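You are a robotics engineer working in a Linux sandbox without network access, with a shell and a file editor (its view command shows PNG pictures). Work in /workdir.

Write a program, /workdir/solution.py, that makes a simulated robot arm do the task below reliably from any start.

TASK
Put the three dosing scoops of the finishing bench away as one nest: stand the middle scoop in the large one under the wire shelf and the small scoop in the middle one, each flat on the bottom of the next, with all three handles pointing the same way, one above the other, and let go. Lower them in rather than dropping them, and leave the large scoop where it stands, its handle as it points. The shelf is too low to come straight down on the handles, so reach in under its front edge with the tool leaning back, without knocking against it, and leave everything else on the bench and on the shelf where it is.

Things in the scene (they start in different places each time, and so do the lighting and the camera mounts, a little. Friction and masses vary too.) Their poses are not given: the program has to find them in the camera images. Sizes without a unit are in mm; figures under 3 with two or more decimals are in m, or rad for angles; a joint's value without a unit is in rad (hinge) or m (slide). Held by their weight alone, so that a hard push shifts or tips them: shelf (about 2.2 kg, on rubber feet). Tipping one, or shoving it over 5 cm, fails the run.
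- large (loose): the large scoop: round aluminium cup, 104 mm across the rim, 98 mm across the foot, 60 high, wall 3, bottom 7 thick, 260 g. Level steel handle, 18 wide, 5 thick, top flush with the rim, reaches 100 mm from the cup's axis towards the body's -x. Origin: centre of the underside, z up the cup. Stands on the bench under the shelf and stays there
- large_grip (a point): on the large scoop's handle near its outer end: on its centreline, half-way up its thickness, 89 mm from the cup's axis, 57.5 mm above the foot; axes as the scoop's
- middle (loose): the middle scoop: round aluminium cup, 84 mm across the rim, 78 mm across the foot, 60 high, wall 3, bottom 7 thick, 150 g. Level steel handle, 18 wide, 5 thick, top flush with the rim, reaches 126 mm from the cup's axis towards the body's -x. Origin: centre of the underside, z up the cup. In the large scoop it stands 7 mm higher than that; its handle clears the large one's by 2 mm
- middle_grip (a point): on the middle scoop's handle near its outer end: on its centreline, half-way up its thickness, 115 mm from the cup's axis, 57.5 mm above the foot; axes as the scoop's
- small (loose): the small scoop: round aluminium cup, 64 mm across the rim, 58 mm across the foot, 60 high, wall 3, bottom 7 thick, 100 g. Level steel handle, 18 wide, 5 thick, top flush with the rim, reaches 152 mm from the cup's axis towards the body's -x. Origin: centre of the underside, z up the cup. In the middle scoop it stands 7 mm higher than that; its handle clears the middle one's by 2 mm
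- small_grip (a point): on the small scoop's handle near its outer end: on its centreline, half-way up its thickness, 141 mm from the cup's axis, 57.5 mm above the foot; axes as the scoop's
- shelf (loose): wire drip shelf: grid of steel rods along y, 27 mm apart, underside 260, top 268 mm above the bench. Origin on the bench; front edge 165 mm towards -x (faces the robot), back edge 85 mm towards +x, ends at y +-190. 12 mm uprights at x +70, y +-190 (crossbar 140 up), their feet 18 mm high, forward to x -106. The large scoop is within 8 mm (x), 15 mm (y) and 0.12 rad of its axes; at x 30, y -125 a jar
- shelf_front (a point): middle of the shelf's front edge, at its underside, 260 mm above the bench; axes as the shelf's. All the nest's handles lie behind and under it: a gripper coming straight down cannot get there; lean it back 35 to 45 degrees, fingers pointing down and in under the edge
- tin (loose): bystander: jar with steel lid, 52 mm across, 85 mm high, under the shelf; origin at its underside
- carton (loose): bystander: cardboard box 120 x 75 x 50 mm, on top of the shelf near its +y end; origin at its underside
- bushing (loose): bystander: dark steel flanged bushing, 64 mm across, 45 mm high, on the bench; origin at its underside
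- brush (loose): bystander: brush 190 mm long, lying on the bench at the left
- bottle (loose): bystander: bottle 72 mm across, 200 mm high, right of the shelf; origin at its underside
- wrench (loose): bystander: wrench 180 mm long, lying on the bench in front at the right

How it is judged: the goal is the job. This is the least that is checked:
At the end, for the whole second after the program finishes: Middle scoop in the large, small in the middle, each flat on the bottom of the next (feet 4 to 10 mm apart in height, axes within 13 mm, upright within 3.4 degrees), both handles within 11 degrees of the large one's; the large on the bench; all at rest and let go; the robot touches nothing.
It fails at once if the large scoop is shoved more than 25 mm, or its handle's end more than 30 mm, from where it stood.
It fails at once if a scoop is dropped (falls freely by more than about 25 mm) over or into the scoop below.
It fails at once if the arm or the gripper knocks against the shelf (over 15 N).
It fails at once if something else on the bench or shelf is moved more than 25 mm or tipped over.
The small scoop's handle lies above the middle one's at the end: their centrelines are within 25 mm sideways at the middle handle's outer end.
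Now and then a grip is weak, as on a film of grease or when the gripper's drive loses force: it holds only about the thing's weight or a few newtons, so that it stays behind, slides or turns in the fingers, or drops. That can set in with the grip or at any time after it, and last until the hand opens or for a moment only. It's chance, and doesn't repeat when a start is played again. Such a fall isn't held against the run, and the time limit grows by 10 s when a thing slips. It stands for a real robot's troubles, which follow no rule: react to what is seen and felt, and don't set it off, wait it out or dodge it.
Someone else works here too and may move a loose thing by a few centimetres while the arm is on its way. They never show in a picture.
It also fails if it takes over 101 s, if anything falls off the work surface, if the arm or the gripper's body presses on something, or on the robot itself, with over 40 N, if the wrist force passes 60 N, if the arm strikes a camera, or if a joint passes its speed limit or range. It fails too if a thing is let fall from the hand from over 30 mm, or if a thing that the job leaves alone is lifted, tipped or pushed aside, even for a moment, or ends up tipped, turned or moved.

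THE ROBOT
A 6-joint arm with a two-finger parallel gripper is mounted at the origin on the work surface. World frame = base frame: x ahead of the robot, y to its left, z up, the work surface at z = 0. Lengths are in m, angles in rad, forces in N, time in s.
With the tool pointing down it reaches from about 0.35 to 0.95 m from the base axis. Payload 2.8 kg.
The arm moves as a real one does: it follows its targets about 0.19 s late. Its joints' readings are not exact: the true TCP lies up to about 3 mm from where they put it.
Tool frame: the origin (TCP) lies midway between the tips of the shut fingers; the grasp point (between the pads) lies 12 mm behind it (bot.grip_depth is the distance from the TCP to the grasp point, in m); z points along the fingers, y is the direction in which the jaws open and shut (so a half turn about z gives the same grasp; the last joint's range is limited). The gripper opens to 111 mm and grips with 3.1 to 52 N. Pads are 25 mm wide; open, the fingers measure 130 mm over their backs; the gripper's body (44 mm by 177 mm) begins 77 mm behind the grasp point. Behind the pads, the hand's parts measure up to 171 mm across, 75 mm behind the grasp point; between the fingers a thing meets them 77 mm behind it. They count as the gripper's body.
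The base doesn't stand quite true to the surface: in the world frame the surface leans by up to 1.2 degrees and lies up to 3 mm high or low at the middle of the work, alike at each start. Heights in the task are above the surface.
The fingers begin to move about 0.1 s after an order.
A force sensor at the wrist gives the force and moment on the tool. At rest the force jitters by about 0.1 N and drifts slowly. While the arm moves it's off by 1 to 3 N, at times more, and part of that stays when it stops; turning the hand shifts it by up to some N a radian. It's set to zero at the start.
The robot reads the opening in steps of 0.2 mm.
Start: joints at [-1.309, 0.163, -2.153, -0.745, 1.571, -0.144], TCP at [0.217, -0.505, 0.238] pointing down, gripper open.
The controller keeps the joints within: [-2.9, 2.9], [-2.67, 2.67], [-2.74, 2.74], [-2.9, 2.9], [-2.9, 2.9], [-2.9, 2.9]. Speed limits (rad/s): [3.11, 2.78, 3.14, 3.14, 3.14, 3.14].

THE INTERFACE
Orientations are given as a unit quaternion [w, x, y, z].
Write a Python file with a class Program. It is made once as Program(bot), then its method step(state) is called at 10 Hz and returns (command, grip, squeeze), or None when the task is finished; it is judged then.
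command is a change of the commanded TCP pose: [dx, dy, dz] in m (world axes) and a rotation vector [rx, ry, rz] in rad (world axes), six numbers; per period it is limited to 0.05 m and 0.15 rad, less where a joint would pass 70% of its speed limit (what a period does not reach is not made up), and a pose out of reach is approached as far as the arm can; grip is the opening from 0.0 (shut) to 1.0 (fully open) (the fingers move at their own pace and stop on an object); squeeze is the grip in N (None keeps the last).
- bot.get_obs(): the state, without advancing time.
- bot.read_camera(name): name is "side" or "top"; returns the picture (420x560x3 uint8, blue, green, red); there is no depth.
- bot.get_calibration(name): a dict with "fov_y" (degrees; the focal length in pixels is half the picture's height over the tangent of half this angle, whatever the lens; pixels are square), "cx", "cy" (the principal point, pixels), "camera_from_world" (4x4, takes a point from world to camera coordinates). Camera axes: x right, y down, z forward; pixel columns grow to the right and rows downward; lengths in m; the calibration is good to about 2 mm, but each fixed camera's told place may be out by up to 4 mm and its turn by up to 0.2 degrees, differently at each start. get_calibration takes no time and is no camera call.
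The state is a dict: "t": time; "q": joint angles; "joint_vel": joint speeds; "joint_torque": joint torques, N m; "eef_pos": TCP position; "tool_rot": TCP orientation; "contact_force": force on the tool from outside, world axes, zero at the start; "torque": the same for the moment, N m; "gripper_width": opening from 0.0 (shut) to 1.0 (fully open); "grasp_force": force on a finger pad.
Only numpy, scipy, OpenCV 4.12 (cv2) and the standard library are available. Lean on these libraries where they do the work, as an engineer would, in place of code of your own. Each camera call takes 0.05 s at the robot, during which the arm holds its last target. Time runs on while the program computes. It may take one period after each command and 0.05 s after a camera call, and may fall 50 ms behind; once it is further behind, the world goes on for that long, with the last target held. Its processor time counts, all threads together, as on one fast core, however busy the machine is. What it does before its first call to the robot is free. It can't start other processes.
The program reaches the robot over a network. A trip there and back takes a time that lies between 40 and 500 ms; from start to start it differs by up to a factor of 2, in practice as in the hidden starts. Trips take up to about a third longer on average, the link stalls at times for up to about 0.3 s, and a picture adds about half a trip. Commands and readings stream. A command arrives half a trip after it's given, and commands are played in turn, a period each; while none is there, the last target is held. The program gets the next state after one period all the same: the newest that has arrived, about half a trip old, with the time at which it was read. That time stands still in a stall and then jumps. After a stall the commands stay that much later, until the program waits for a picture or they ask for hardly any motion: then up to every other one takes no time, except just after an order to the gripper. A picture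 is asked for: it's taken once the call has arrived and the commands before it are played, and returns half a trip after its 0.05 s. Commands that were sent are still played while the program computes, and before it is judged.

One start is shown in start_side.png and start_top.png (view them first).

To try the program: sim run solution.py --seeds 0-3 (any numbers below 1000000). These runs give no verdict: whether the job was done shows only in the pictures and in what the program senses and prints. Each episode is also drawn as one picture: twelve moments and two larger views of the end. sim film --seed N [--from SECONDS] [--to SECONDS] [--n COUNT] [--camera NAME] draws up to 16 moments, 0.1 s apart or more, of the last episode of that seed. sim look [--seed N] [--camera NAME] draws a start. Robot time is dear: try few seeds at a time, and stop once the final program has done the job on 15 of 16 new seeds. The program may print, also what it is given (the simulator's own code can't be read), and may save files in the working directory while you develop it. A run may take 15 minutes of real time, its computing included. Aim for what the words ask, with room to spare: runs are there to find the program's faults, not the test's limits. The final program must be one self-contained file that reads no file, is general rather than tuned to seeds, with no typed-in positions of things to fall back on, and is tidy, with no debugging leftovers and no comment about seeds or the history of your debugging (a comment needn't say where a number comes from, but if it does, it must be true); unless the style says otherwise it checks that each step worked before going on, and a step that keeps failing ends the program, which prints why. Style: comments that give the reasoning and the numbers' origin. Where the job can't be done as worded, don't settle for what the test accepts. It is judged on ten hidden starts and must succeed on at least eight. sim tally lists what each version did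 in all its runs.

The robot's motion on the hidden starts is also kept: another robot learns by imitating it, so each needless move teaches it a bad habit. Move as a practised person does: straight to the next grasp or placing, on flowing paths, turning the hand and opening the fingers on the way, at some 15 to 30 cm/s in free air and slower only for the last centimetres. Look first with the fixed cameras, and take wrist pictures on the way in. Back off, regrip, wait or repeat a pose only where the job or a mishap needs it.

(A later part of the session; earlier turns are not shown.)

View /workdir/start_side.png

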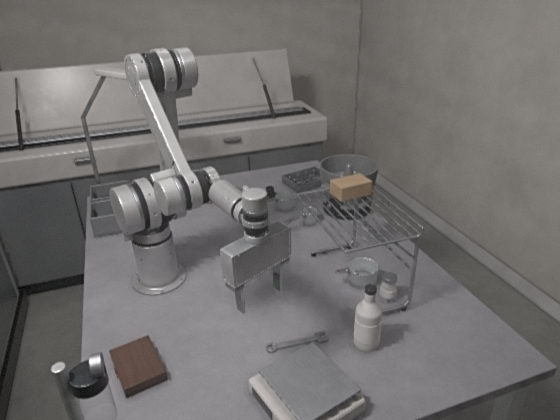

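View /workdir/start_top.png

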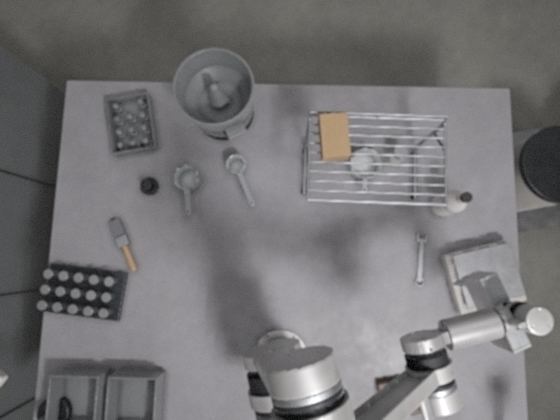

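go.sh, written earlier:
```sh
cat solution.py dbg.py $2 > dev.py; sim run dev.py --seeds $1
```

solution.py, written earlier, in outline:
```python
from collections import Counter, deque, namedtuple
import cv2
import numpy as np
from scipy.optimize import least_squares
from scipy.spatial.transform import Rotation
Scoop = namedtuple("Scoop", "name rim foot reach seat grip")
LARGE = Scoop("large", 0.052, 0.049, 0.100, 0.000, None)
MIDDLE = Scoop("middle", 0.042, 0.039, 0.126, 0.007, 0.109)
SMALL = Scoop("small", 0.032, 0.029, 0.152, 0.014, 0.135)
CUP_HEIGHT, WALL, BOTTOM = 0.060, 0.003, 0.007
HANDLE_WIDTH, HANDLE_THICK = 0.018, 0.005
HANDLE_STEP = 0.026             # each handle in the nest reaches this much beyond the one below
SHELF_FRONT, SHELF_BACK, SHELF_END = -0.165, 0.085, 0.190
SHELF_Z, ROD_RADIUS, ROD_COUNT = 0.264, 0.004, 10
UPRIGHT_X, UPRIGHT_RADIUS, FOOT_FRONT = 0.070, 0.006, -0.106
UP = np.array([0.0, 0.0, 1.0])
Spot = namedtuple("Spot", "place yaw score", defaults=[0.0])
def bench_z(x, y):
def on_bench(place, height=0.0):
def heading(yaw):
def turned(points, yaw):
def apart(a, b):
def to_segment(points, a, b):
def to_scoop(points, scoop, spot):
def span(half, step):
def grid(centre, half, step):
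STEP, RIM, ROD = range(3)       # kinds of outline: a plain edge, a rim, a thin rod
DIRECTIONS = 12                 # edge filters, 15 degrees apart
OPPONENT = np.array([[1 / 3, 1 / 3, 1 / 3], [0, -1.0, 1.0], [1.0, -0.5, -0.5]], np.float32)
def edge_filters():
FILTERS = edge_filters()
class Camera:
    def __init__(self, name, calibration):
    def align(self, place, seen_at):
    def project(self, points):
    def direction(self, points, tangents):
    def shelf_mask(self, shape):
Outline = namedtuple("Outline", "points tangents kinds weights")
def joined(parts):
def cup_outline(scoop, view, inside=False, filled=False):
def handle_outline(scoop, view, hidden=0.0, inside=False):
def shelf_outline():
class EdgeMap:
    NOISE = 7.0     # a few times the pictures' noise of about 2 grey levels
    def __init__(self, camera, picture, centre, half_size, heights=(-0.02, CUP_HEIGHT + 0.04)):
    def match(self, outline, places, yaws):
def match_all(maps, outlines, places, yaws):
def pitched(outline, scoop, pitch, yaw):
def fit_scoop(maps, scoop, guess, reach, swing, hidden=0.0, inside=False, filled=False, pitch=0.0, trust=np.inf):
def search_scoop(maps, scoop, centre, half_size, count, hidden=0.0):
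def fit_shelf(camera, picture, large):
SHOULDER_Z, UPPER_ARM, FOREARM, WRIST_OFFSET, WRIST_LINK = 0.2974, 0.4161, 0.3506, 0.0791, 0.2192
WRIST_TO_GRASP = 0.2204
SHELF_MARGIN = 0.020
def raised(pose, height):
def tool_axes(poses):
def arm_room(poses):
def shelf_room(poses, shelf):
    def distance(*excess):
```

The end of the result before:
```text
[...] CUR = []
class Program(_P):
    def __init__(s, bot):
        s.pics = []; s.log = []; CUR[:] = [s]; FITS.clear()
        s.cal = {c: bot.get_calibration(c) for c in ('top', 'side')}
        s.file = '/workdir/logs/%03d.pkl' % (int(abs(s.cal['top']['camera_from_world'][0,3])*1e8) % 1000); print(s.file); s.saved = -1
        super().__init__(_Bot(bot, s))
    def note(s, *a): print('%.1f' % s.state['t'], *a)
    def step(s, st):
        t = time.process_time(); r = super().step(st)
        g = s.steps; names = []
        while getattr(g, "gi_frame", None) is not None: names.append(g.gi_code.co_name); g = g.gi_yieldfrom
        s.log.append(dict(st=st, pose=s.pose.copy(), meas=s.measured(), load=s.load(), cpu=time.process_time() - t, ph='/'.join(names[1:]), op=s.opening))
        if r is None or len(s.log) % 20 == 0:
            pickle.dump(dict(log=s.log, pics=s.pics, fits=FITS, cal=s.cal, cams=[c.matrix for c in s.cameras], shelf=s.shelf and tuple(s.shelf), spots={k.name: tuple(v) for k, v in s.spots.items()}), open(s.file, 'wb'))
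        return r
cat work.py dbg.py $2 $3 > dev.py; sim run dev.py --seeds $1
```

```bash
cd /workdir && sim run solution.py --seeds 100-103
```

```text
seed 100: ran (27.74 s, 0.26 s of it while the program computed)
  peaks (forces smoothed over 0.04 s; joint_speed as a share of its limit): {'wrist_N': 4.99, 'joint_speed': 0.23}
  printed:
    The scoops are nested.
seed 101: ran (27.39 s, 0.26 s of it while the program computed)
  peaks (forces smoothed over 0.04 s; joint_speed as a share of its limit): {'wrist_N': 3.68, 'joint_speed': 0.32}
  printed:
    The scoops are nested.
seed 102: ran (26.82 s, 0.34 s of it while the program computed)
  peaks (forces smoothed over 0.04 s; joint_speed as a share of its limit): {'wrist_N': 4.19, 'joint_speed': 0.27}; upsets: ['middle was moved 26 mm at 4.0 s']
  printed:
    The scoops are nested.
seed 103: ran (27.52 s, 0.26 s of it while the program computed)
  peaks (forces smoothed over 0.04 s; joint_speed as a share of its limit): {'wrist_N': 2.43, 'joint_speed': 0.24}; upsets: ['middle was moved 18 mm at 3.9 s']
  printed:
    The scoops are nested.
seed 100 drawn, picture: /workdir/pics/film_46_100.png
seed 101 drawn, picture: /workdir/pics/film_46_101.png
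seed 102 drawn, picture: /workdir/pics/film_46_102.png
seed 103 drawn, picture: /workdir/pics/film_46_103.png
4 run
```

View /workdir/pics/film_46_100.png

View /workdir/pics/film_46_102.png

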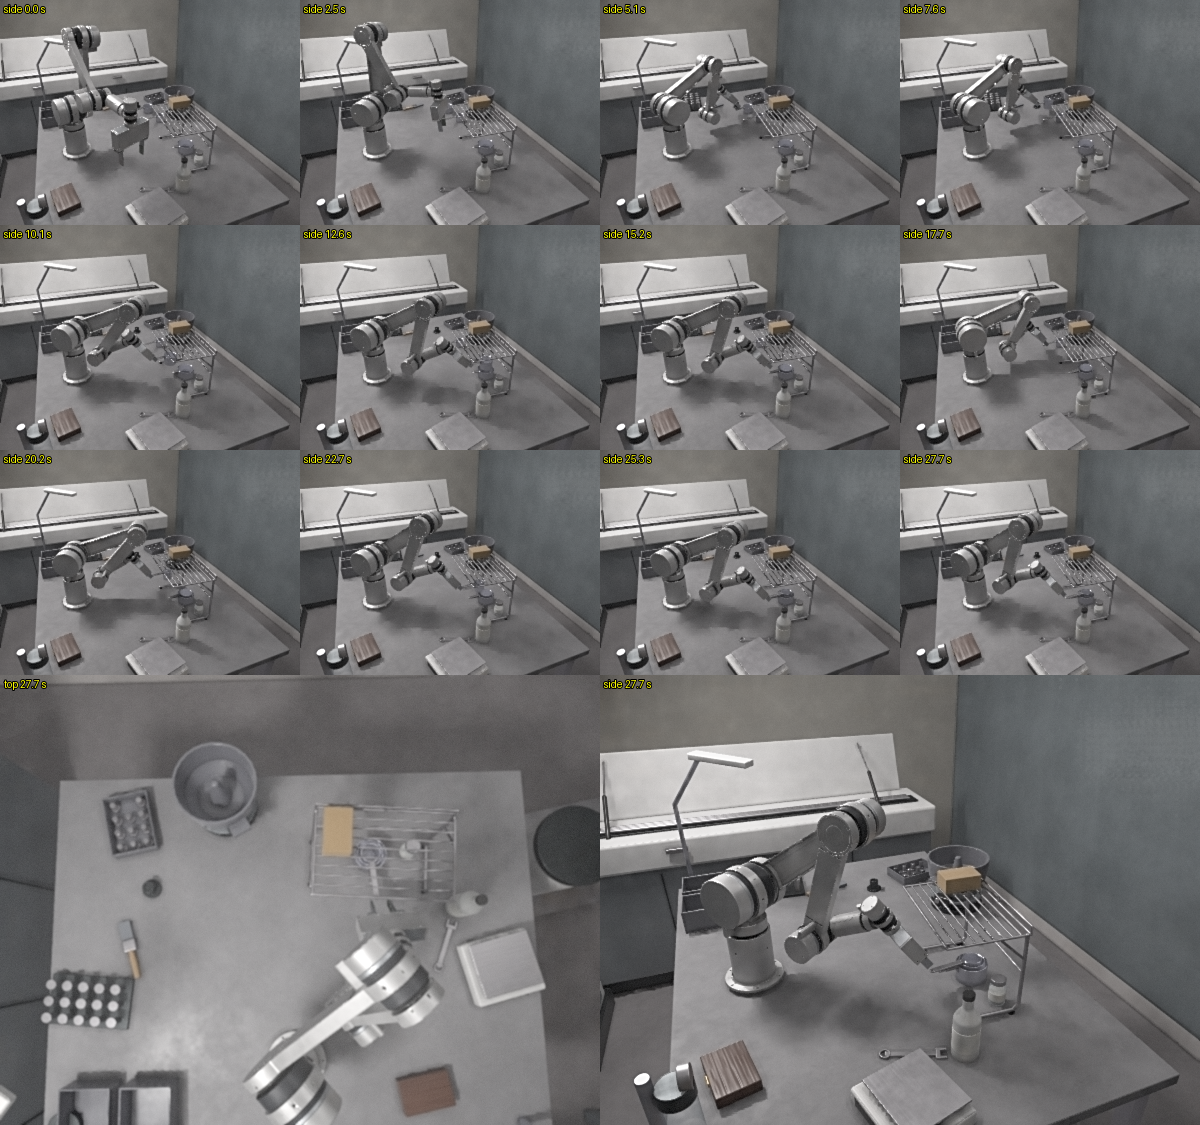

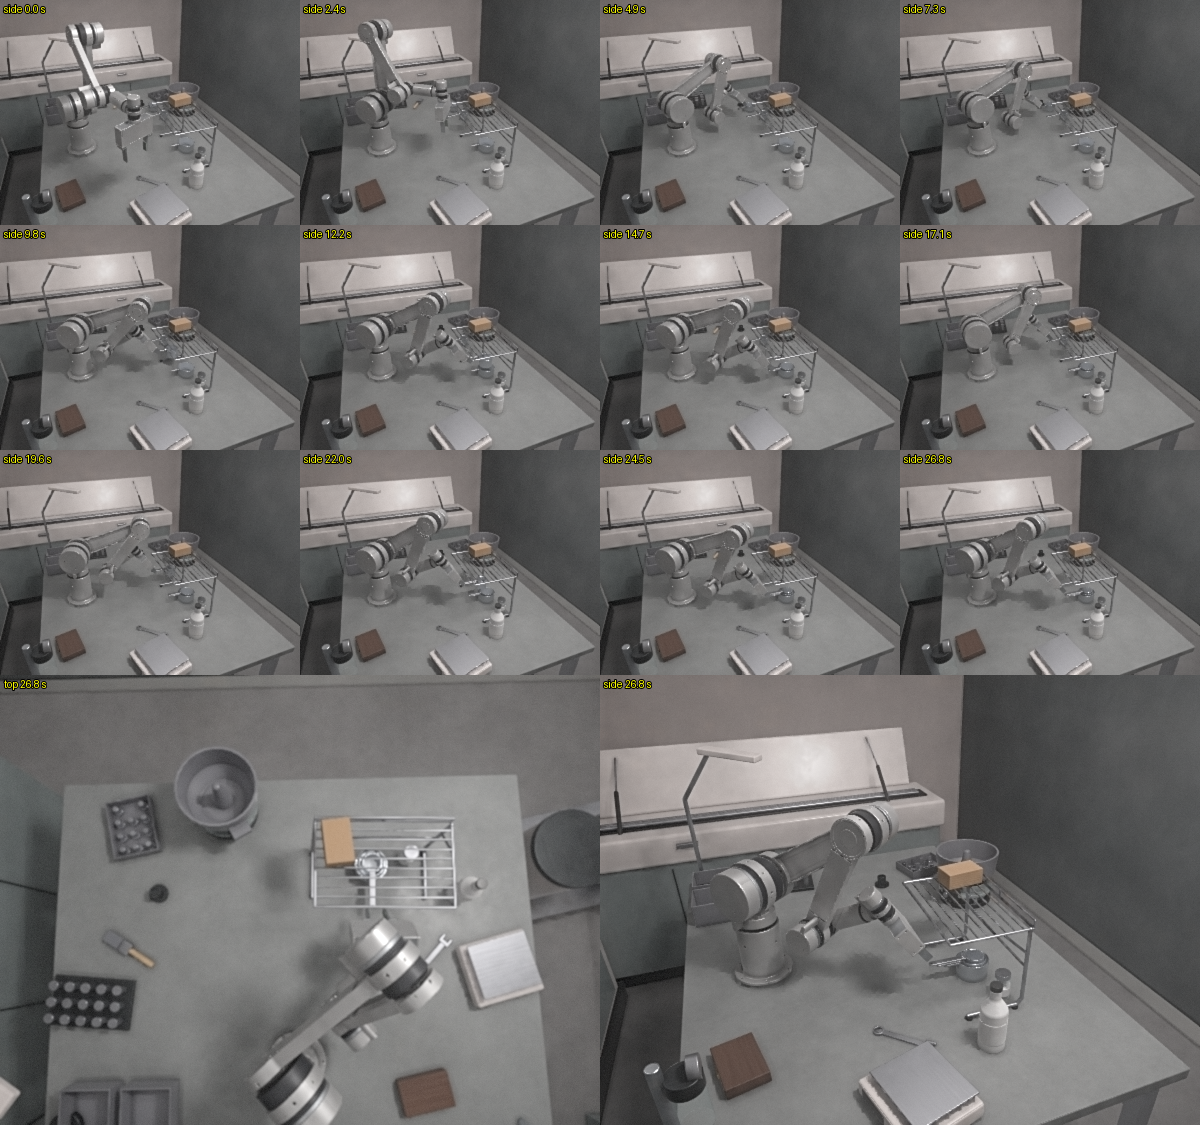

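```bash
cd /workdir && sim run solution.py --seeds 104-109
```

```text
seed 104: ran (25.29 s, 0.25 s of it while the program computed)
  peaks (forces smoothed over 0.04 s; joint_speed as a share of its limit): {'wrist_N': 1.56, 'joint_speed': 0.31}
  printed:
    The scoops are nested.
seed 105: ran (28.07 s, 0.26 s of it while the program computed)
  peaks (forces smoothed over 0.04 s; joint_speed as a share of its limit): {'wrist_N': 9.1, 'joint_speed': 0.33}; upsets: ['middle was moved 29 mm at 3.6 s']
  printed:
    The scoops are nested.
seed 106: ran (26.41 s, 0.31 s of it while the program computed)
  peaks (forces smoothed over 0.04 s; joint_speed as a share of its limit): {'wrist_N': 5.46, 'joint_speed': 0.3}
  printed:
    The scoops are nested.
seed 107: ran (1.67 s, 0.06 s of it while the program computed)
  peaks (forces smoothed over 0.04 s; joint_speed as a share of its limit): {'wrist_N': 0.02, 'joint_speed': 0.0}
  printed:
    Giving up: the shelf is not to be seen over the large scoop
seed 108: ran (26.32 s, 0.27 s of it while the program computed)
  peaks (forces smoothed over 0.04 s; joint_speed as a share of its limit): {'wrist_N': 3.25, 'joint_speed': 0.3}; upsets: ['middle was moved 27 mm at 3.4 s']
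  printed:
    The scoops are nested.
seed 109: ran (27.0 s, 0.2 s of it while the program computed)
  peaks (forces smoothed over 0.04 s; joint_speed as a share of its limit): {'wrist_N': 4.22, 'joint_speed': 0.33}
  printed:
    The scoops are nested.
seed 104 drawn, picture: /workdir/pics/film_52_104.png
seed 105 drawn, picture: /workdir/pics/film_52_105.png
seed 106 drawn, picture: /workdir/pics/film_52_106.png
seed 108 drawn, picture: /workdir/pics/film_52_108.png
seed 109 drawn, picture: /workdir/pics/film_52_109.png
6 run
```

```bash
cd /workdir && bash go.sh 107; sim look --seed 107 --camera side; cat ov.py; ls data logs
```

```text
seed 107: ran (1.61 s)
  peaks (forces smoothed over 0.04 s; joint_speed as a share of its limit): {'wrist_N': 0.02, 'joint_speed': 0.0}
  printed:
    /workdir/logs/957.pkl
    Giving up: the shelf is not to be seen over the large scoop
1 run
picture: /workdir/pics/look_5.png
import sys,pickle
from solution import *
from v2 import mosaic
SC={s.name:s for s in(LARGE,MIDDLE,SMALL)}
def getlog(n):
    d=pickle.load(open('logs/%03d.pkl'%int(n),'rb'));cams={}
    for nm,m in zip(('top','side'),d['cams']):
        c=Camera(nm,d['cal'][nm]);c.matrix=m;c.shelf=Spot(*d['shelf']);cams[nm]=c
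    return d,cams
def overlay(cam,pic,items,P,w=80,s=4):
    u,v=cam.project(P).astype(int);u-=w//2;v-=w//2
    x=pic[v:v+w,u:u+w].astype(np.float32);lo,hi=np.percentile(x,[1,99.])
    im=cv2.resize(np.clip((x-lo)/(hi-lo)*255,0,255).astype(np.uint8),None,fx=s,fy=s,interpolation=cv2.INTER_CUBIC)
    for sc,f in items:
        view=cam.centre-f.place
        pts=np.vstack([cup_outline(sc,view,.005<f.place[2]<.02).points,turned(handle_outline(sc,turned(view,-f.yaw)).points,f.yaw)])[::2]+f.place
        for p in (cam.project(pts)-[u,v]+.5)*s-.5: cv2.circle(im,tuple((p*16).astype(int)),14,(0,0,255),-1,cv2.LINE_AA,4)
    return im
if __name__=='__main__':
  A=[]
  for n in sys.argv[1:]:
    d,cams=getlog(n)
    for k in range(4,len(d['pics'])+1,2):
        F=[f for f in d['fits'] if f[0]==k]
        if not F: continue
        best={}
        for f in F:
            if f[1] not in best or f[2][2]>best[f[1]].score: best[f[1]]=Spot(*f[2])
        P=list(best.values())[0].place+[-.02,0,.03]
        for nm,im,t,pose in d['pics'][k-2:k]: A.append(overlay(cams[nm],im,[(SC[a],b) for a,b in best.items()],P,80,6 if len(sys.argv)==2 else 4))
  cv2.imwrite('a.png',mosaic(A,4 if len(sys.argv)==2 else 6))
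data:
g00.pkl
g01.pkl
g02.pkl
g03.pkl
g04.pkl
g05.pkl
g06.pkl
g07.pkl
g08.pkl
g09.pkl
g10.pkl
g11.pkl

logs:
000.pkl
001.pkl
017.pkl
078.pkl
080.pkl
114.pkl
242.pkl
391.pkl
431.pkl
488.pkl
549.pkl
617.pkl
639.pkl
724.pkl
777.pkl
839.pkl
957.pkl
```

```bash
cd /workdir && cat > s1.py <<'EOF'
import pickle
from solution import *
d=pickle.load(open('logs/957.pkl','rb'))
print(d['fits'])
top,side=[Camera(n,d['cal'][n]) for n in('top','side')]
tp,sp=d['pics'][0][1],d['pics'][1][1]
a=np.hstack([tp,sp]);
for f in d['fits']:
    p=side.project(f[2][0]+.06*UP);cv2.circle(a,(int(p[0])+560,int(p[1])),2,(0,0,255),-1)
cv2.imwrite('a.png',cv2.resize(a,None,fx=1.7,fy=1.7,interpolation=cv2.INTER_CUBIC))
l=max((Spot(*f[2]) for f in d['fits']),key=lambda f:f.score)
print(fit_shelf(side,sp,l),fit_shelf(top,tp,l))
EOF
python3 s1.py
```

View /workdir/a.png

```text
[(2, 'large', (array([ 0.714    , -0.1295   ,  0.0019985]), np.float64(-1.2625), np.float64(0.38720048801496576))), (2, 'large', (array([ 0.742    , -0.1265   ,  0.0024755]), np.float64(-1.1475), np.float64(0.42837718871649866))), (2, 'large', (array([ 6.3050e-01, -2.7500e-01, -1.0675e-04]), np.float64(0.19000000000000003), np.float64(0.4776288698915718))), (2, 'large', (array([ 0.68   , -0.131  ,  0.00143]), np.float64(-1.4800000000000002), np.float64(0.468923014416029))), (2, 'large', (array([0.566    , 0.0765   , 0.0005865]), np.float64(-0.8574999999999999), np.float64(0.49590173168717144)))]
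Spot(place=array([0.572  , 0.0955 , 0.00083]), yaw=np.float64(-0.8124999999999999), score=np.float64(0.29133211771647133)) Spot(place=array([0.561    , 0.0975   , 0.0006585]), yaw=np.float64(-1.1925), score=np.float64(0.21768341064453126))
```

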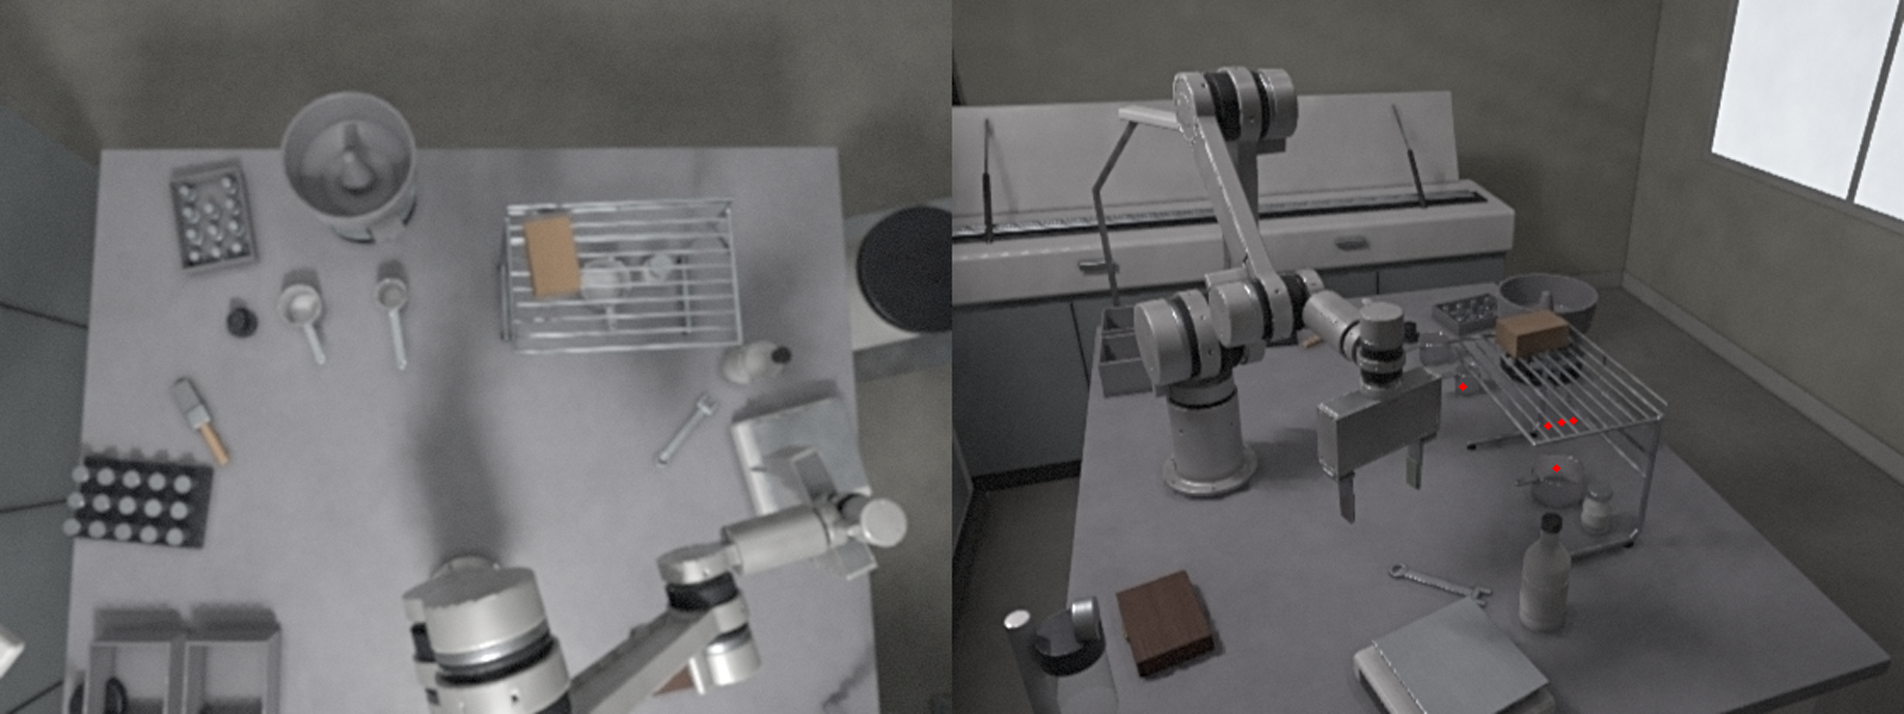

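```bash
cd /workdir && cat grab.py; cat v2.py | head -30; cat t6.py | head -40
```

```text
import numpy as np, pickle, os, time
class Program:
    def __init__(s,bot):
        s.bot=bot
        d={'obs':bot.get_obs(),'attrs':dir(bot),'gd':bot.grip_depth}
        for c in('top','side'):
            d[c]=[bot.read_camera(c) for i in range(3)]
            d['cal_'+c]=bot.get_calibration(c)
            print(bot.get_obs()['t'])
        n=len(os.listdir('/workdir/data'))
        pickle.dump(d,open('/workdir/data/g%02d.pkl'%n,'wb'))
        print(n,{k:v for k,v in d.items() if k not in('top','side')})
    def step(s,st):
        print(st['t'])
        return None
from v import *
def proj(cal,P):
    T=cal['camera_from_world'];f=210/np.tan(np.radians(cal['fov_y'])/2)
    c=np.asarray(P)@T[:3,:3].T+T[:3,3]
    return np.stack([f*c[...,0]/c[...,2]+cal['cx'],f*c[...,1]/c[...,2]+cal['cy']],-1)
def back(cal,uv,z):
    T=cal['camera_from_world'];f=210/np.tan(np.radians(cal['fov_y'])/2)
    o=-T[:3,:3].T@T[:3,3];d=T[:3,:3].T@[(uv[0]-cal['cx'])/f,(uv[1]-cal['cy'])/f,1]
    return o+d*(z-o[2])/d[2]
def crop(d,c,P,w,h,s):
    im=np.mean(d[c],0).astype(np.float32);u,v=proj(d['cal_'+c],P).astype(int)
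    x=im[v-h//2:v+h//2,u-w//2:u+w//2];lo,hi=np.percentile(x,[1,99.5])
    return cv2.resize(np.clip((x-lo)/(hi-lo)*255,0,255).astype(np.uint8),None,fx=s,fy=s,interpolation=cv2.INTER_CUBIC)
def mosaic(ims,n): 
    ims=list(ims)
    while len(ims)%n: ims.append(ims[0]*0)
    return np.vstack([np.hstack(ims[i:i+n]) for i in range(0,len(ims),n)])
if __name__=='__main__':
  d=load(0)
  for uv in[(182,186),(228,168),(353,168)]:print(back(d['cal_top'],uv,.06))
  for i in range(4):
    for c in('top','side'):
      cal=load(i)['cal_'+c];T=cal['camera_from_world'];print(c,-T[:3,:3].T@T[:3,3],cal['fov_y'],cal['cx'],cal['cy'])
  cv2.imwrite('a.png',mosaic([crop(load(i),'top',[.56,.22,.06],100,90,5) for i in range(12)],4))
  cv2.imwrite('b.png',mosaic([crop(load(i),'top',[.61,-.24,.06],70,70,7) for i in range(12)],4))
  cv2.imwrite('c.png',mosaic([crop(load(i),'side',[.61,-.24,.04],70,60,7) for i in range(12)],4))
from ov import *;import time
np.set_printoptions(precision=2,suppress=True,linewidth=200)
for n in sys.argv[1:]:
    d,cams=getlog(n);L=Spot(*d['fits'][7][2])
    for k in range(4,len(d['pics'])+1,2):
        F=[f for f in d['fits'] if f[0]==k];pics=d['pics'][k-2:k]
        hs=[f for f in F if f[2][0][2]>.055]
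        if hs:
            maps=[EdgeMap(cams[p[0]],p[1],L.place,.22,(0,.13)) for p in pics]
            sc=SC[hs[0][1]];pose=pics[0][3];g=sc.grip+(.006 if n in('1','001','488') else 0);h=Spot(pose[:3]+g*heading(pose[3])-(GRIP_Z)*UP,pose[3]);t=time.process_time()
            R=[fit_scoop(maps,sc,h,.014,.06,hidden=.04,trust=.01,pitch=np.radians(p)) for p in(-1,1,3,5,8,12,17,23)]
            print(n,'%.0f %-6s'%(pics[0][2],sc.name),np.array([r.score for r in R]),[((r.place-h.place)[:2]*1e3).round(1).tolist() for r in R[1:4]],'%.2f'%(time.process_time()-t))
```

```bash
cd /workdir && cat > grab2.py <<'EOF'
import pickle, os
class Program:
    def __init__(s,bot):
        d={}
        for c in('top','side'):
            d[c]=[bot.read_camera(c)]; d['cal_'+c]=bot.get_calibration(c)
        n=len(os.listdir('/workdir/data'))
        pickle.dump(d,open('/workdir/data/g%02d.pkl'%n,'wb'))
    def step(s,st): return None
EOF
sim run grab2.py --seeds 200-229 | grep -c ran; ls data | wc -l
cat > s2.py <<'EOF'
import pickle,glob,time,sys
from solution import *
np.set_printoptions(precision=3,suppress=True,linewidth=200)
def starts():
    for f in sorted(glob.glob('data/*.pkl')):
        d=pickle.load(open(f,'rb'));yield f[5:8],{c:d['cal_'+c] for c in('top','side')},d['top'][0],d['side'][0]
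    for f in '431 777 839 724 617 080 078 114 957'.split():
        d=pickle.load(open('logs/%s.pkl'%f,'rb'));yield f,d['cal'],d['pics'][0][1],d['pics'][1][1]
if __name__=='__main__':
  for n,cal,tp,sp in starts():
    top,side=[Camera(c,cal[c]) for c in('top','side')]
    centre, area = on_bench([0.62, 0.0]), np.array([0.14, 0.46])
    e=EdgeMap(side,sp,centre,area+.1);t=time.process_time()
    F=search_scoop([e],LARGE,centre,area,12);t1=time.process_time()
    S=[fit_shelf(side,sp,f) for f in F];t2=time.process_time()
    i=np.argmax([f.score+s.score for f,s in zip(F,S)])
    o=[j for j in range(len(F)) if apart(F[j].place,F[i].place)>.015]
    print(n,i,F[i].place[:2],'yaw %.2f %.2f'%(F[i].yaw,S[i].yaw),'true %.2f %.2f top %.2f'%(F[i].score,S[i].score,fit_shelf(top,tp,F[i]).score),'false %.2f %.2f sum %.2f'%(max(F[j].score for j in o),max(S[j].score for j in o),max(F[j].score+S[j].score for j in o)),'%.2f %.2f'%(t1-t,t2-t1))
EOF
python3 s2.py
```

```text
30
42
g00 0 [ 0.638 -0.261] yaw 0.01 -0.08 true 0.77 1.37 top 0.70 false 0.45 1.02 sum 1.40 0.07 0.46
g01 0 [ 0.63  -0.255] yaw -0.21 -0.07 true 0.97 1.30 top 0.97 false 0.60 0.79 sum 1.10 0.11 0.41
g02 0 [ 0.625 -0.264] yaw 0.09 0.01 true 0.69 1.18 top 0.80 false 0.45 1.00 sum 1.40 0.10 0.30
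g03 0 [ 0.643 -0.264] yaw -0.13 -0.07 true 0.68 1.04 top 1.03 false 0.47 0.78 sum 1.14 0.07 0.23
g04 0 [ 0.63  -0.273] yaw 0.03 0.03 true 1.00 1.54 top 0.82 false 0.44 1.01 sum 1.43 0.08 0.23
g05 0 [ 0.636 -0.248] yaw -0.11 -0.04 true 0.73 1.31 top 0.83 false 0.46 1.06 sum 1.45 0.10 0.23
g06 0 [ 0.63  -0.231] yaw 0.07 -0.07 true 0.95 1.29 top 0.86 false 0.46 0.77 sum 1.20 0.06 0.22
g07 0 [ 0.642 -0.262] yaw -0.04 -0.04 true 0.60 1.00 top 0.91 false 0.47 0.71 sum 1.18 0.10 0.33
g08 0 [ 0.629 -0.254] yaw -0.30 0.05 true 0.66 1.13 top 0.99 false 0.56 1.12 sum 1.52 0.12 0.31
g09 0 [ 0.606 -0.236] yaw -0.03 -0.03 true 0.77 1.38 top 0.71 false 0.46 1.00 sum 1.40 0.11 0.32
g10 0 [ 0.615 -0.251] yaw -0.02 0.00 true 0.84 1.30 top 0.75 false 0.61 1.06 sum 1.43 0.08 0.24
g11 0 [ 0.614 -0.24 ] yaw -0.12 -0.07 true 0.60 1.06 top 0.90 false 0.49 0.77 sum 1.25 0.08 0.27
g12 0 [ 0.628 -0.262] yaw 0.14 0.02 true 0.67 1.23 top 0.77 false 0.47 0.84 sum 1.20 0.09 0.30
g13 0 [ 0.654 -0.248] yaw 0.10 0.01 true 0.64 0.94 top 1.07 false 0.43 0.66 sum 1.09 0.12 0.31
g14 0 [ 0.641 -0.249] yaw 0.01 -0.05 true 0.50 1.10 top 1.04 false 0.46 0.91 sum 1.26 0.10 0.47
g15 0 [ 0.64  -0.246] yaw -0.07 -0.06 true 0.72 0.98 top 0.83 false 0.47 0.67 sum 1.14 0.13 0.34
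g16 0 [ 0.652 -0.278] yaw 0.01 -0.03 true 0.76 1.29 top 1.09 false 0.46 1.02 sum 1.35 0.12 0.35
g17 0 [ 0.644 -0.28 ] yaw -0.13 -0.07 true 0.90 1.12 top 0.85 false 0.49 0.65 sum 1.03 0.10 0.35
g18 0 [ 0.627 -0.258] yaw -0.16 -0.04 true 0.98 1.39 top 0.85 false 0.49 0.90 sum 1.29 0.13 0.33
g19 0 [ 0.625 -0.258] yaw -0.04 0.02 true 0.53 1.21 top 1.12 false 0.49 0.56 sum 1.01 0.12 0.35
g20 0 [ 0.623 -0.246] yaw 0.23 -0.10 true 0.77 1.28 top 0.87 false 0.52 0.85 sum 1.28 0.10 0.29
g21 0 [ 0.66  -0.239] yaw 0.17 0.03 true 0.57 0.89 top 0.87 false 0.53 0.56 sum 1.03 0.10 0.30
g22 0 [ 0.63  -0.244] yaw -0.01 0.00 true 0.58 1.07 top 1.00 false 0.49 0.59 sum 1.00 0.06 0.23
g23 0 [ 0.625 -0.249] yaw 0.07 0.02 true 0.62 1.26 top 1.02 false 0.53 0.65 sum 1.11 0.07 0.22
g24 0 [ 0.626 -0.281] yaw -0.04 0.03 true 0.79 1.46 top 0.83 false 0.52 0.95 sum 1.35 0.06 0.23
g25 0 [ 0.629 -0.245] yaw -0.10 -0.04 true 0.77 1.26 top 0.95 false 0.51 0.80 sum 1.24 0.09 0.25
g26 0 [ 0.62  -0.242] yaw -0.03 0.06 true 0.58 1.00 top 0.80 false 0.50 0.60 sum 1.03 0.07 0.22
g27 0 [ 0.652 -0.281] yaw 0.02 0.05 true 0.97 1.41 top 0.80 false 0.52 0.98 sum 1.40 0.08 0.27
g28 0 [ 0.646 -0.245] yaw -0.05 0.01 true 0.88 1.48 top 0.89 false 0.57 1.04 sum 1.49 0.07 0.22
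g29 0 [ 0.639 -0.239] yaw 0.09 0.02 true 0.66 0.86 top 1.04 false 0.47 0.54 sum 0.97 0.10 0.32
g30 0 [ 0.644 -0.258] yaw -0.15 0.01 true 0.89 1.38 top 0.86 false 0.61 0.94 sum 1.38 0.09 0.33
g31 4 [ 0.69  -0.153] yaw 0.07 0.04 true 0.45 0.63 top 0.56 false 0.61 0.57 sum 0.98 0.11 0.35
g32 1 [ 0.641 -0.274] yaw 0.17 0.07 true 0.58 1.06 top 0.78 false 0.60 0.61 sum 1.03 0.11 0.32
g33 0 [ 0.644 -0.265] yaw -0.11 -0.05 true 0.77 1.36 top 0.73 false 0.57 1.06 sum 1.44 0.11 0.33
g34 0 [ 0.628 -0.273] yaw 0.10 0.07 true 0.91 1.38 top 0.76 false 0.50 0.77 sum 1.19 0.11 0.33
g35 0 [ 0.646 -0.269] yaw -0.06 -0.03 true 0.81 1.34 top 0.93 false 0.44 1.02 sum 1.46 0.11 0.42
g36 0 [ 0.633 -0.265] yaw 0.06 -0.09 true 0.96 1.22 top 0.73 false 0.48 0.78 sum 1.21 0.10 0.30
g37 0 [ 0.64  -0.252] yaw -0.08 -0.04 true 1.06 1.49 top 0.86 false 0.59 1.01 sum 1.44 0.10 0.28
g38 0 [ 0.641 -0.26 ] yaw -0.03 0.03 true 0.62 1.11 top 0.87 false 0.47 0.74 sum 1.09 0.07 0.28
g39 0 [ 0.628 -0.273] yaw 0.09 -0.03 true 0.76 1.12 top 1.11 false 0.51 0.64 sum 1.07 0.08 0.29
g40 0 [ 0.642 -0.271] yaw -0.03 0.02 true 0.57 1.09 top 0.92 false 0.53 0.57 sum 0.90 0.08 0.29
g41 0 [ 0.642 -0.249] yaw -0.01 -0.04 true 0.73 1.31 top 0.71 false 0.48 1.01 sum 1.36 0.09 0.29
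431 0 [ 0.612 -0.247] yaw -0.14 -0.07 true 0.67 1.02 top 0.79 false 0.60 0.50 sum 0.94 0.09 0.29
777 0 [ 0.63  -0.274] yaw 0.08 0.04 true 0.77 1.41 top 0.94 false 0.46 0.99 sum 1.41 0.08 0.26
839 0 [ 0.641 -0.267] yaw 0.10 0.05 true 0.72 1.11 top 0.97 false 0.44 0.82 sum 1.25 0.08 0.27
724 0 [ 0.62  -0.262] yaw -0.01 -0.09 true 0.63 1.09 top 0.95 false 0.60 0.39 sum 0.93 0.10 0.31
617 0 [ 0.634 -0.276] yaw 0.09 -0.03 true 0.61 0.90 top 0.95 false 0.50 0.47 sum 0.97 0.08 0.24
080 0 [ 0.638 -0.276] yaw 0.05 -0.02 true 0.68 1.33 top 0.65 false 0.42 0.95 sum 1.28 0.10 0.28
078 0 [ 0.637 -0.24 ] yaw 0.02 -0.07 true 0.63 0.98 top 0.96 false 0.42 0.82 sum 1.21 0.11 0.36
114 0 [ 0.63  -0.235] yaw -0.07 -0.08 true 0.78 1.08 top 0.85 false 0.48 0.67 sum 1.13 0.12 0.29
957 1 [ 0.63  -0.275] yaw 0.19 0.04 true 0.48 1.30 top 1.03 false 0.50 0.41 sum 0.88 0.11 0.34
```

```bash
cd /workdir && python3 -c "
import pickle,cv2,numpy as np
A=[]
for n in('31','32'):
    d=pickle.load(open('data/g%s.pkl'%n,'rb'));A.append(np.hstack([d['top'][0][60:270,140:480],d['side'][0][150:360,220:500]]))
cv2.imwrite('a.png',cv2.resize(np.vstack(A),None,fx=2.6,fy=2.6,interpolation=cv2.INTER_CUBIC))"
```

View /workdir/a.png

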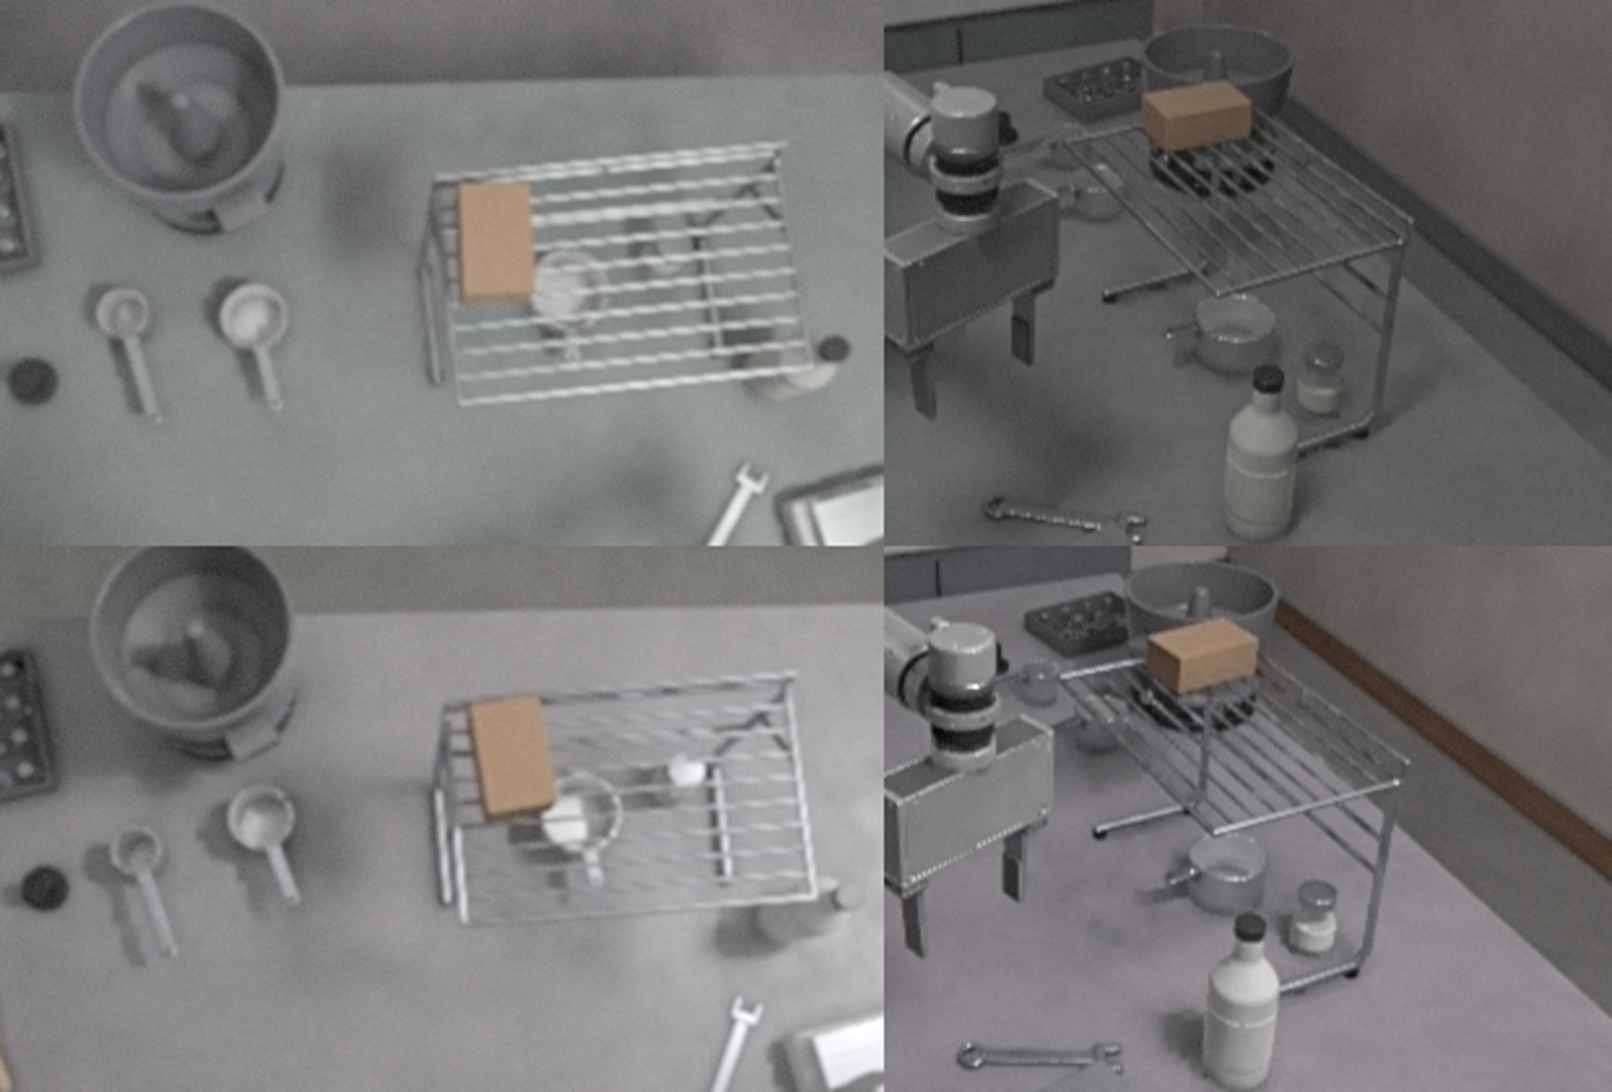

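```bash
cd /workdir && cat > s3.py <<'EOF'
from s2 import *
def grid2(centre, half, step):
    x, y = np.meshgrid(*map(span, np.broadcast_to(half, 2), np.broadcast_to(step, 2)))
    return centre + np.stack([x, y, bench_z(x, y) - bench_z(0, 0)], -1)
def search(camera,picture,centre,area):
    edges = EdgeMap(camera, picture, centre - [0.04, 0, 0], area+(0.18, 0.24), (SHELF_Z,))
    outline, place, yaw = shelf_outline(), centre, 0.
    for half, step, half_turn, turn_step in ((area,(0.003,0.03),0.3,0.02),((0.06,0.15), 0.003, 0.02, 0.01), (0.002, 0.001, 0.015, 0.005)):
        places, yaws = grid2(place, half, step).reshape(-1, 3), yaw + span(half_turn, turn_step)
        strength, weight = edges.match(outline, places, yaws)
        i, j = np.unravel_index(strength.argmax(), strength.shape)
        place, yaw = places[j], yaws[i]
    o=apart(places,place)
    return Spot(place, yaw, strength[i, j] / weight[i, 0])
for n,cal,tp,sp in starts():
    top,side=[Camera(c,cal[c]) for c in('top','side')]
    centre, area = on_bench([0.62, 0.0]), np.array([0.14, 0.46])
    t=time.process_time();a=search(top,tp,centre,area);t=time.process_time()-t;b=search(side,sp,centre,area)
    side.shelf=a;e=EdgeMap(side,sp,a.place,.19)
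    l=fit_scoop([e],LARGE,a,.04,.15);s=fit_shelf(side,sp,l._replace(yaw=a.yaw))
    print(n,a.place[:2],'%.2f %.2f'%a[1:],'| side-top',((b.place-a.place)[:2]*1e3).round(),'%.2f %.2f'%(b.yaw-a.yaw,b.score),'| large-top',((l.place-a.place)[:2]*1e3).round(),'%.2f'%l.score,'refit-side',((s.place-b.place)[:2]*1e3).round(),'%.2f'%t)
EOF
python3 s3.py
```

```text
g00 [ 0.636 -0.269] -0.09 0.70 | side-top [ 21. -10.] 0.00 1.35 | large-top [2. 9.] 0.77 refit-side [-14.   1.] 0.71
g01 [ 0.624 -0.268] -0.07 0.98 | side-top [0. 2.] -0.01 1.29 | large-top [ 6. 13.] 0.98 refit-side [ 1. -1.] 0.42
g02 [ 0.616 -0.241] 0.00 0.80 | side-top [  1. -18.] 0.01 1.18 | large-top [  9. -23.] 0.69 refit-side [-5.  1.] 0.45
g03 [ 0.638 -0.262] -0.08 1.03 | side-top [28. -6.] 0.00 1.03 | large-top [ 5. -2.] 0.68 refit-side [-28.   1.] 0.41
g04 [ 0.636 -0.274] 0.04 0.82 | side-top [-2. -1.] -0.00 1.53 | large-top [-6.  2.] 1.00 refit-side [-3.  2.] 0.43
g05 [ 0.637 -0.244] -0.04 0.83 | side-top [ 3. -7.] 0.00 1.31 | large-top [-1. -4.] 0.73 refit-side [-13.   2.] 0.40
g06 [ 0.63  -0.246] -0.04 0.86 | side-top [0. 5.] -0.02 1.29 | large-top [-0. 16.] 0.95 refit-side [-11.   2.] 0.44
g07 [ 0.628 -0.27 ] -0.02 0.93 | side-top [32.  3.] -0.01 1.01 | large-top [14.  9.] 0.60 refit-side [-24.  -2.] 0.42
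g08 [ 0.621 -0.245] 0.04 0.99 | side-top [25. -2.] 0.00 1.15 | large-top [ 8. -9.] 0.66 refit-side [-27.   2.] 0.53
g09 [ 0.618 -0.243] -0.03 0.77 | side-top [-10.  -3.] -0.00 1.37 | large-top [-12.   7.] 0.77 refit-side [-5. -1.] 0.37
g10 [ 0.615 -0.259] 0.01 0.75 | side-top [28. -2.] -0.00 1.32 | large-top [0. 8.] 0.84 refit-side [-30.   1.] 0.41
g11 [ 0.61  -0.262] -0.07 0.95 | side-top [34.  5.] 0.00 1.08 | large-top [ 4. 22.] 0.60 refit-side [-43.   1.] 0.62
g12 [ 0.622 -0.263] 0.04 0.77 | side-top [ 6. -1.] -0.01 1.24 | large-top [6. 2.] 0.67 refit-side [2. 2.] 0.38
g13 [ 0.643 -0.255] 0.01 1.07 | side-top [35. -5.] -0.00 0.94 | large-top [11.  7.] 0.65 refit-side [-25.  -1.] 0.44
g14 [ 0.636 -0.263] -0.04 1.04 | side-top [ 6. -7.] -0.01 1.10 | large-top [ 6. 13.] 0.50 refit-side [1. 1.] 0.61
g15 [ 0.629 -0.253] -0.05 0.82 | side-top [6. 5.] -0.01 0.98 | large-top [10.  7.] 0.71 refit-side [2. 1.] 0.40
g16 [ 0.64  -0.263] -0.03 1.08 | side-top [ 4. -1.] 0.00 1.29 | large-top [ 12. -15.] 0.76 refit-side [3. 0.] 0.40
g17 [ 0.643 -0.264] -0.05 0.85 | side-top [-1. -3.] -0.02 1.12 | large-top [  2. -16.] 0.90 refit-side [-6. -2.] 0.41
g18 [ 0.632 -0.25 ] -0.04 0.85 | side-top [1. 3.] 0.01 1.39 | large-top [-5. -8.] 0.98 refit-side [-13.   1.] 0.40
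g19 [ 0.617 -0.261] 0.01 1.12 | side-top [-1.  2.] -0.03 1.14 | large-top [8. 3.] 0.53 refit-side [5. 2.] 0.40
g20 [ 0.621 -0.256] -0.10 0.83 | side-top [5. 4.] -0.01 1.28 | large-top [ 2. 10.] 0.77 refit-side [-15.   1.] 0.47
g21 [ 0.641 -0.251] 0.00 0.96 | side-top [36.  3.] 0.02 0.89 | large-top [18. 12.] 0.57 refit-side [-24.  -8.] 0.43
g22 [ 0.635 -0.255] 0.01 1.01 | side-top [ 1. 11.] -0.01 1.07 | large-top [-5. 11.] 0.58 refit-side [2. 1.] 0.39
g23 [ 0.619 -0.267] 0.02 1.02 | side-top [8. 4.] 0.00 1.27 | large-top [ 6. 18.] 0.63 refit-side [-2.  0.] 0.44
g24 [ 0.63  -0.274] 0.03 0.83 | side-top [ -2. -13.] -0.00 1.45 | large-top [-4. -7.] 0.79 refit-side [-9.  2.] 0.43
g25 [ 0.631 -0.249] -0.01 0.95 | side-top [-4. -8.] -0.03 1.25 | large-top [-2.  4.] 0.77 refit-side [-8.  4.] 0.41
g26 [ 0.611 -0.262] 0.06 0.79 | side-top [5. 8.] 0.01 1.00 | large-top [ 8. 17.] 0.58 refit-side [-1.  0.] 0.52
g27 [ 0.641 -0.277] 0.06 0.80 | side-top [ 8. 11.] 0.00 1.41 | large-top [11. -4.] 0.97 refit-side [ 5. -8.] 0.44
g28 [ 0.642 -0.25 ] 0.01 0.88 | side-top [-1. -6.] -0.00 1.47 | large-top [4. 5.] 0.89 refit-side [ 2. -7.] 0.39
g29 [ 0.639 -0.243] 0.02 1.04 | side-top [-2. -9.] -0.02 0.86 | large-top [0. 4.] 0.66 refit-side [-7. -4.] 0.44
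g30 [ 0.645 -0.26 ] 0.01 0.86 | side-top [3. 5.] -0.01 1.38 | large-top [-2.  2.] 0.89 refit-side [-4. -2.] 0.42
g31 [ 0.632 -0.267] 0.07 0.94 | side-top [ 4. -4.] -0.00 1.12 | large-top [2. 4.] 0.59 refit-side [3. 2.] 0.43
g32 [ 0.641 -0.271] 0.07 0.78 | side-top [22. -9.] -0.01 1.06 | large-top [ 0. -3.] 0.58 refit-side [-29.  -1.] 0.44
g33 [ 0.635 -0.254] -0.06 0.73 | side-top [ 3. -8.] 0.00 1.36 | large-top [ 10. -11.] 0.77 refit-side [ 3. -1.] 0.43
g34 [ 0.623 -0.253] 0.06 0.76 | side-top [-4. -4.] 0.01 1.37 | large-top [  5. -20.] 0.91 refit-side [2. 1.] 0.45
g35 [ 0.642 -0.261] -0.03 0.92 | side-top [-1. -1.] 0.00 1.34 | large-top [ 4. -8.] 0.81 refit-side [-5. -3.] 0.49
g36 [ 0.629 -0.266] -0.07 0.74 | side-top [-4. -6.] -0.02 1.22 | large-top [4. 1.] 0.96 refit-side [-6.  5.] 0.41
g37 [ 0.633 -0.264] -0.05 0.85 | side-top [1. 1.] 0.01 1.48 | large-top [ 6. 12.] 1.06 refit-side [2. 2.] 0.45
g38 [ 0.636 -0.256] 0.06 0.87 | side-top [-3.  9.] -0.03 1.11 | large-top [ 5. -4.] 0.62 refit-side [ 4. -1.] 0.44
g39 [ 0.624 -0.262] -0.03 1.11 | side-top [-4. -8.] -0.01 1.13 | large-top [  5. -11.] 0.76 refit-side [2. 4.] 0.41
g40 [ 0.631 -0.248] 0.01 0.92 | side-top [-4. -4.] -0.01 1.12 | large-top [ 11. -23.] 0.57 refit-side [23.  2.] 0.41
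g41 [ 0.642 -0.241] -0.03 0.71 | side-top [-5. -7.] -0.01 1.31 | large-top [ 0. -8.] 0.73 refit-side [ 11. -22.] 0.43
431 [ 0.619 -0.243] -0.06 0.79 | side-top [-6.  4.] -0.03 1.01 | large-top [-7. -4.] 0.67 refit-side [3. 0.] 0.44
777 [ 0.63  -0.275] 0.03 0.94 | side-top [-5. -6.] 0.00 1.42 | large-top [0. 2.] 0.79 refit-side [-4.  1.] 0.43
839 [ 0.638 -0.265] 0.06 0.97 | side-top [-4. -7.] -0.01 1.10 | large-top [ 3. -2.] 0.72 refit-side [1. 5.] 0.51
724 [ 0.613 -0.255] -0.07 0.95 | side-top [-4. -5.] -0.02 1.09 | large-top [ 7. -7.] 0.63 refit-side [-1.  3.] 0.43
617 [ 0.627 -0.27 ] -0.03 0.95 | side-top [3. 8.] -0.01 0.90 | large-top [ 7. -6.] 0.61 refit-side [-1.  1.] 0.45
080 [ 0.635 -0.274] -0.03 0.65 | side-top [ 4. -3.] 0.00 1.33 | large-top [ 3. -2.] 0.68 refit-side [  3. -22.] 0.52
078 [ 0.623 -0.25 ] -0.07 0.96 | side-top [31.  3.] 0.00 1.03 | large-top [14. 10.] 0.63 refit-side [-25.   4.] 0.43
114 [ 0.627 -0.24 ] -0.07 0.85 | side-top [0. 2.] -0.02 1.08 | large-top [3. 6.] 0.78 refit-side [-9.  1.] 0.40
957 [ 0.633 -0.261] 0.04 1.02 | side-top [-5. -7.] -0.01 1.30 | large-top [ -2. -15.] 0.48 refit-side [-10.   4.] 0.44
```

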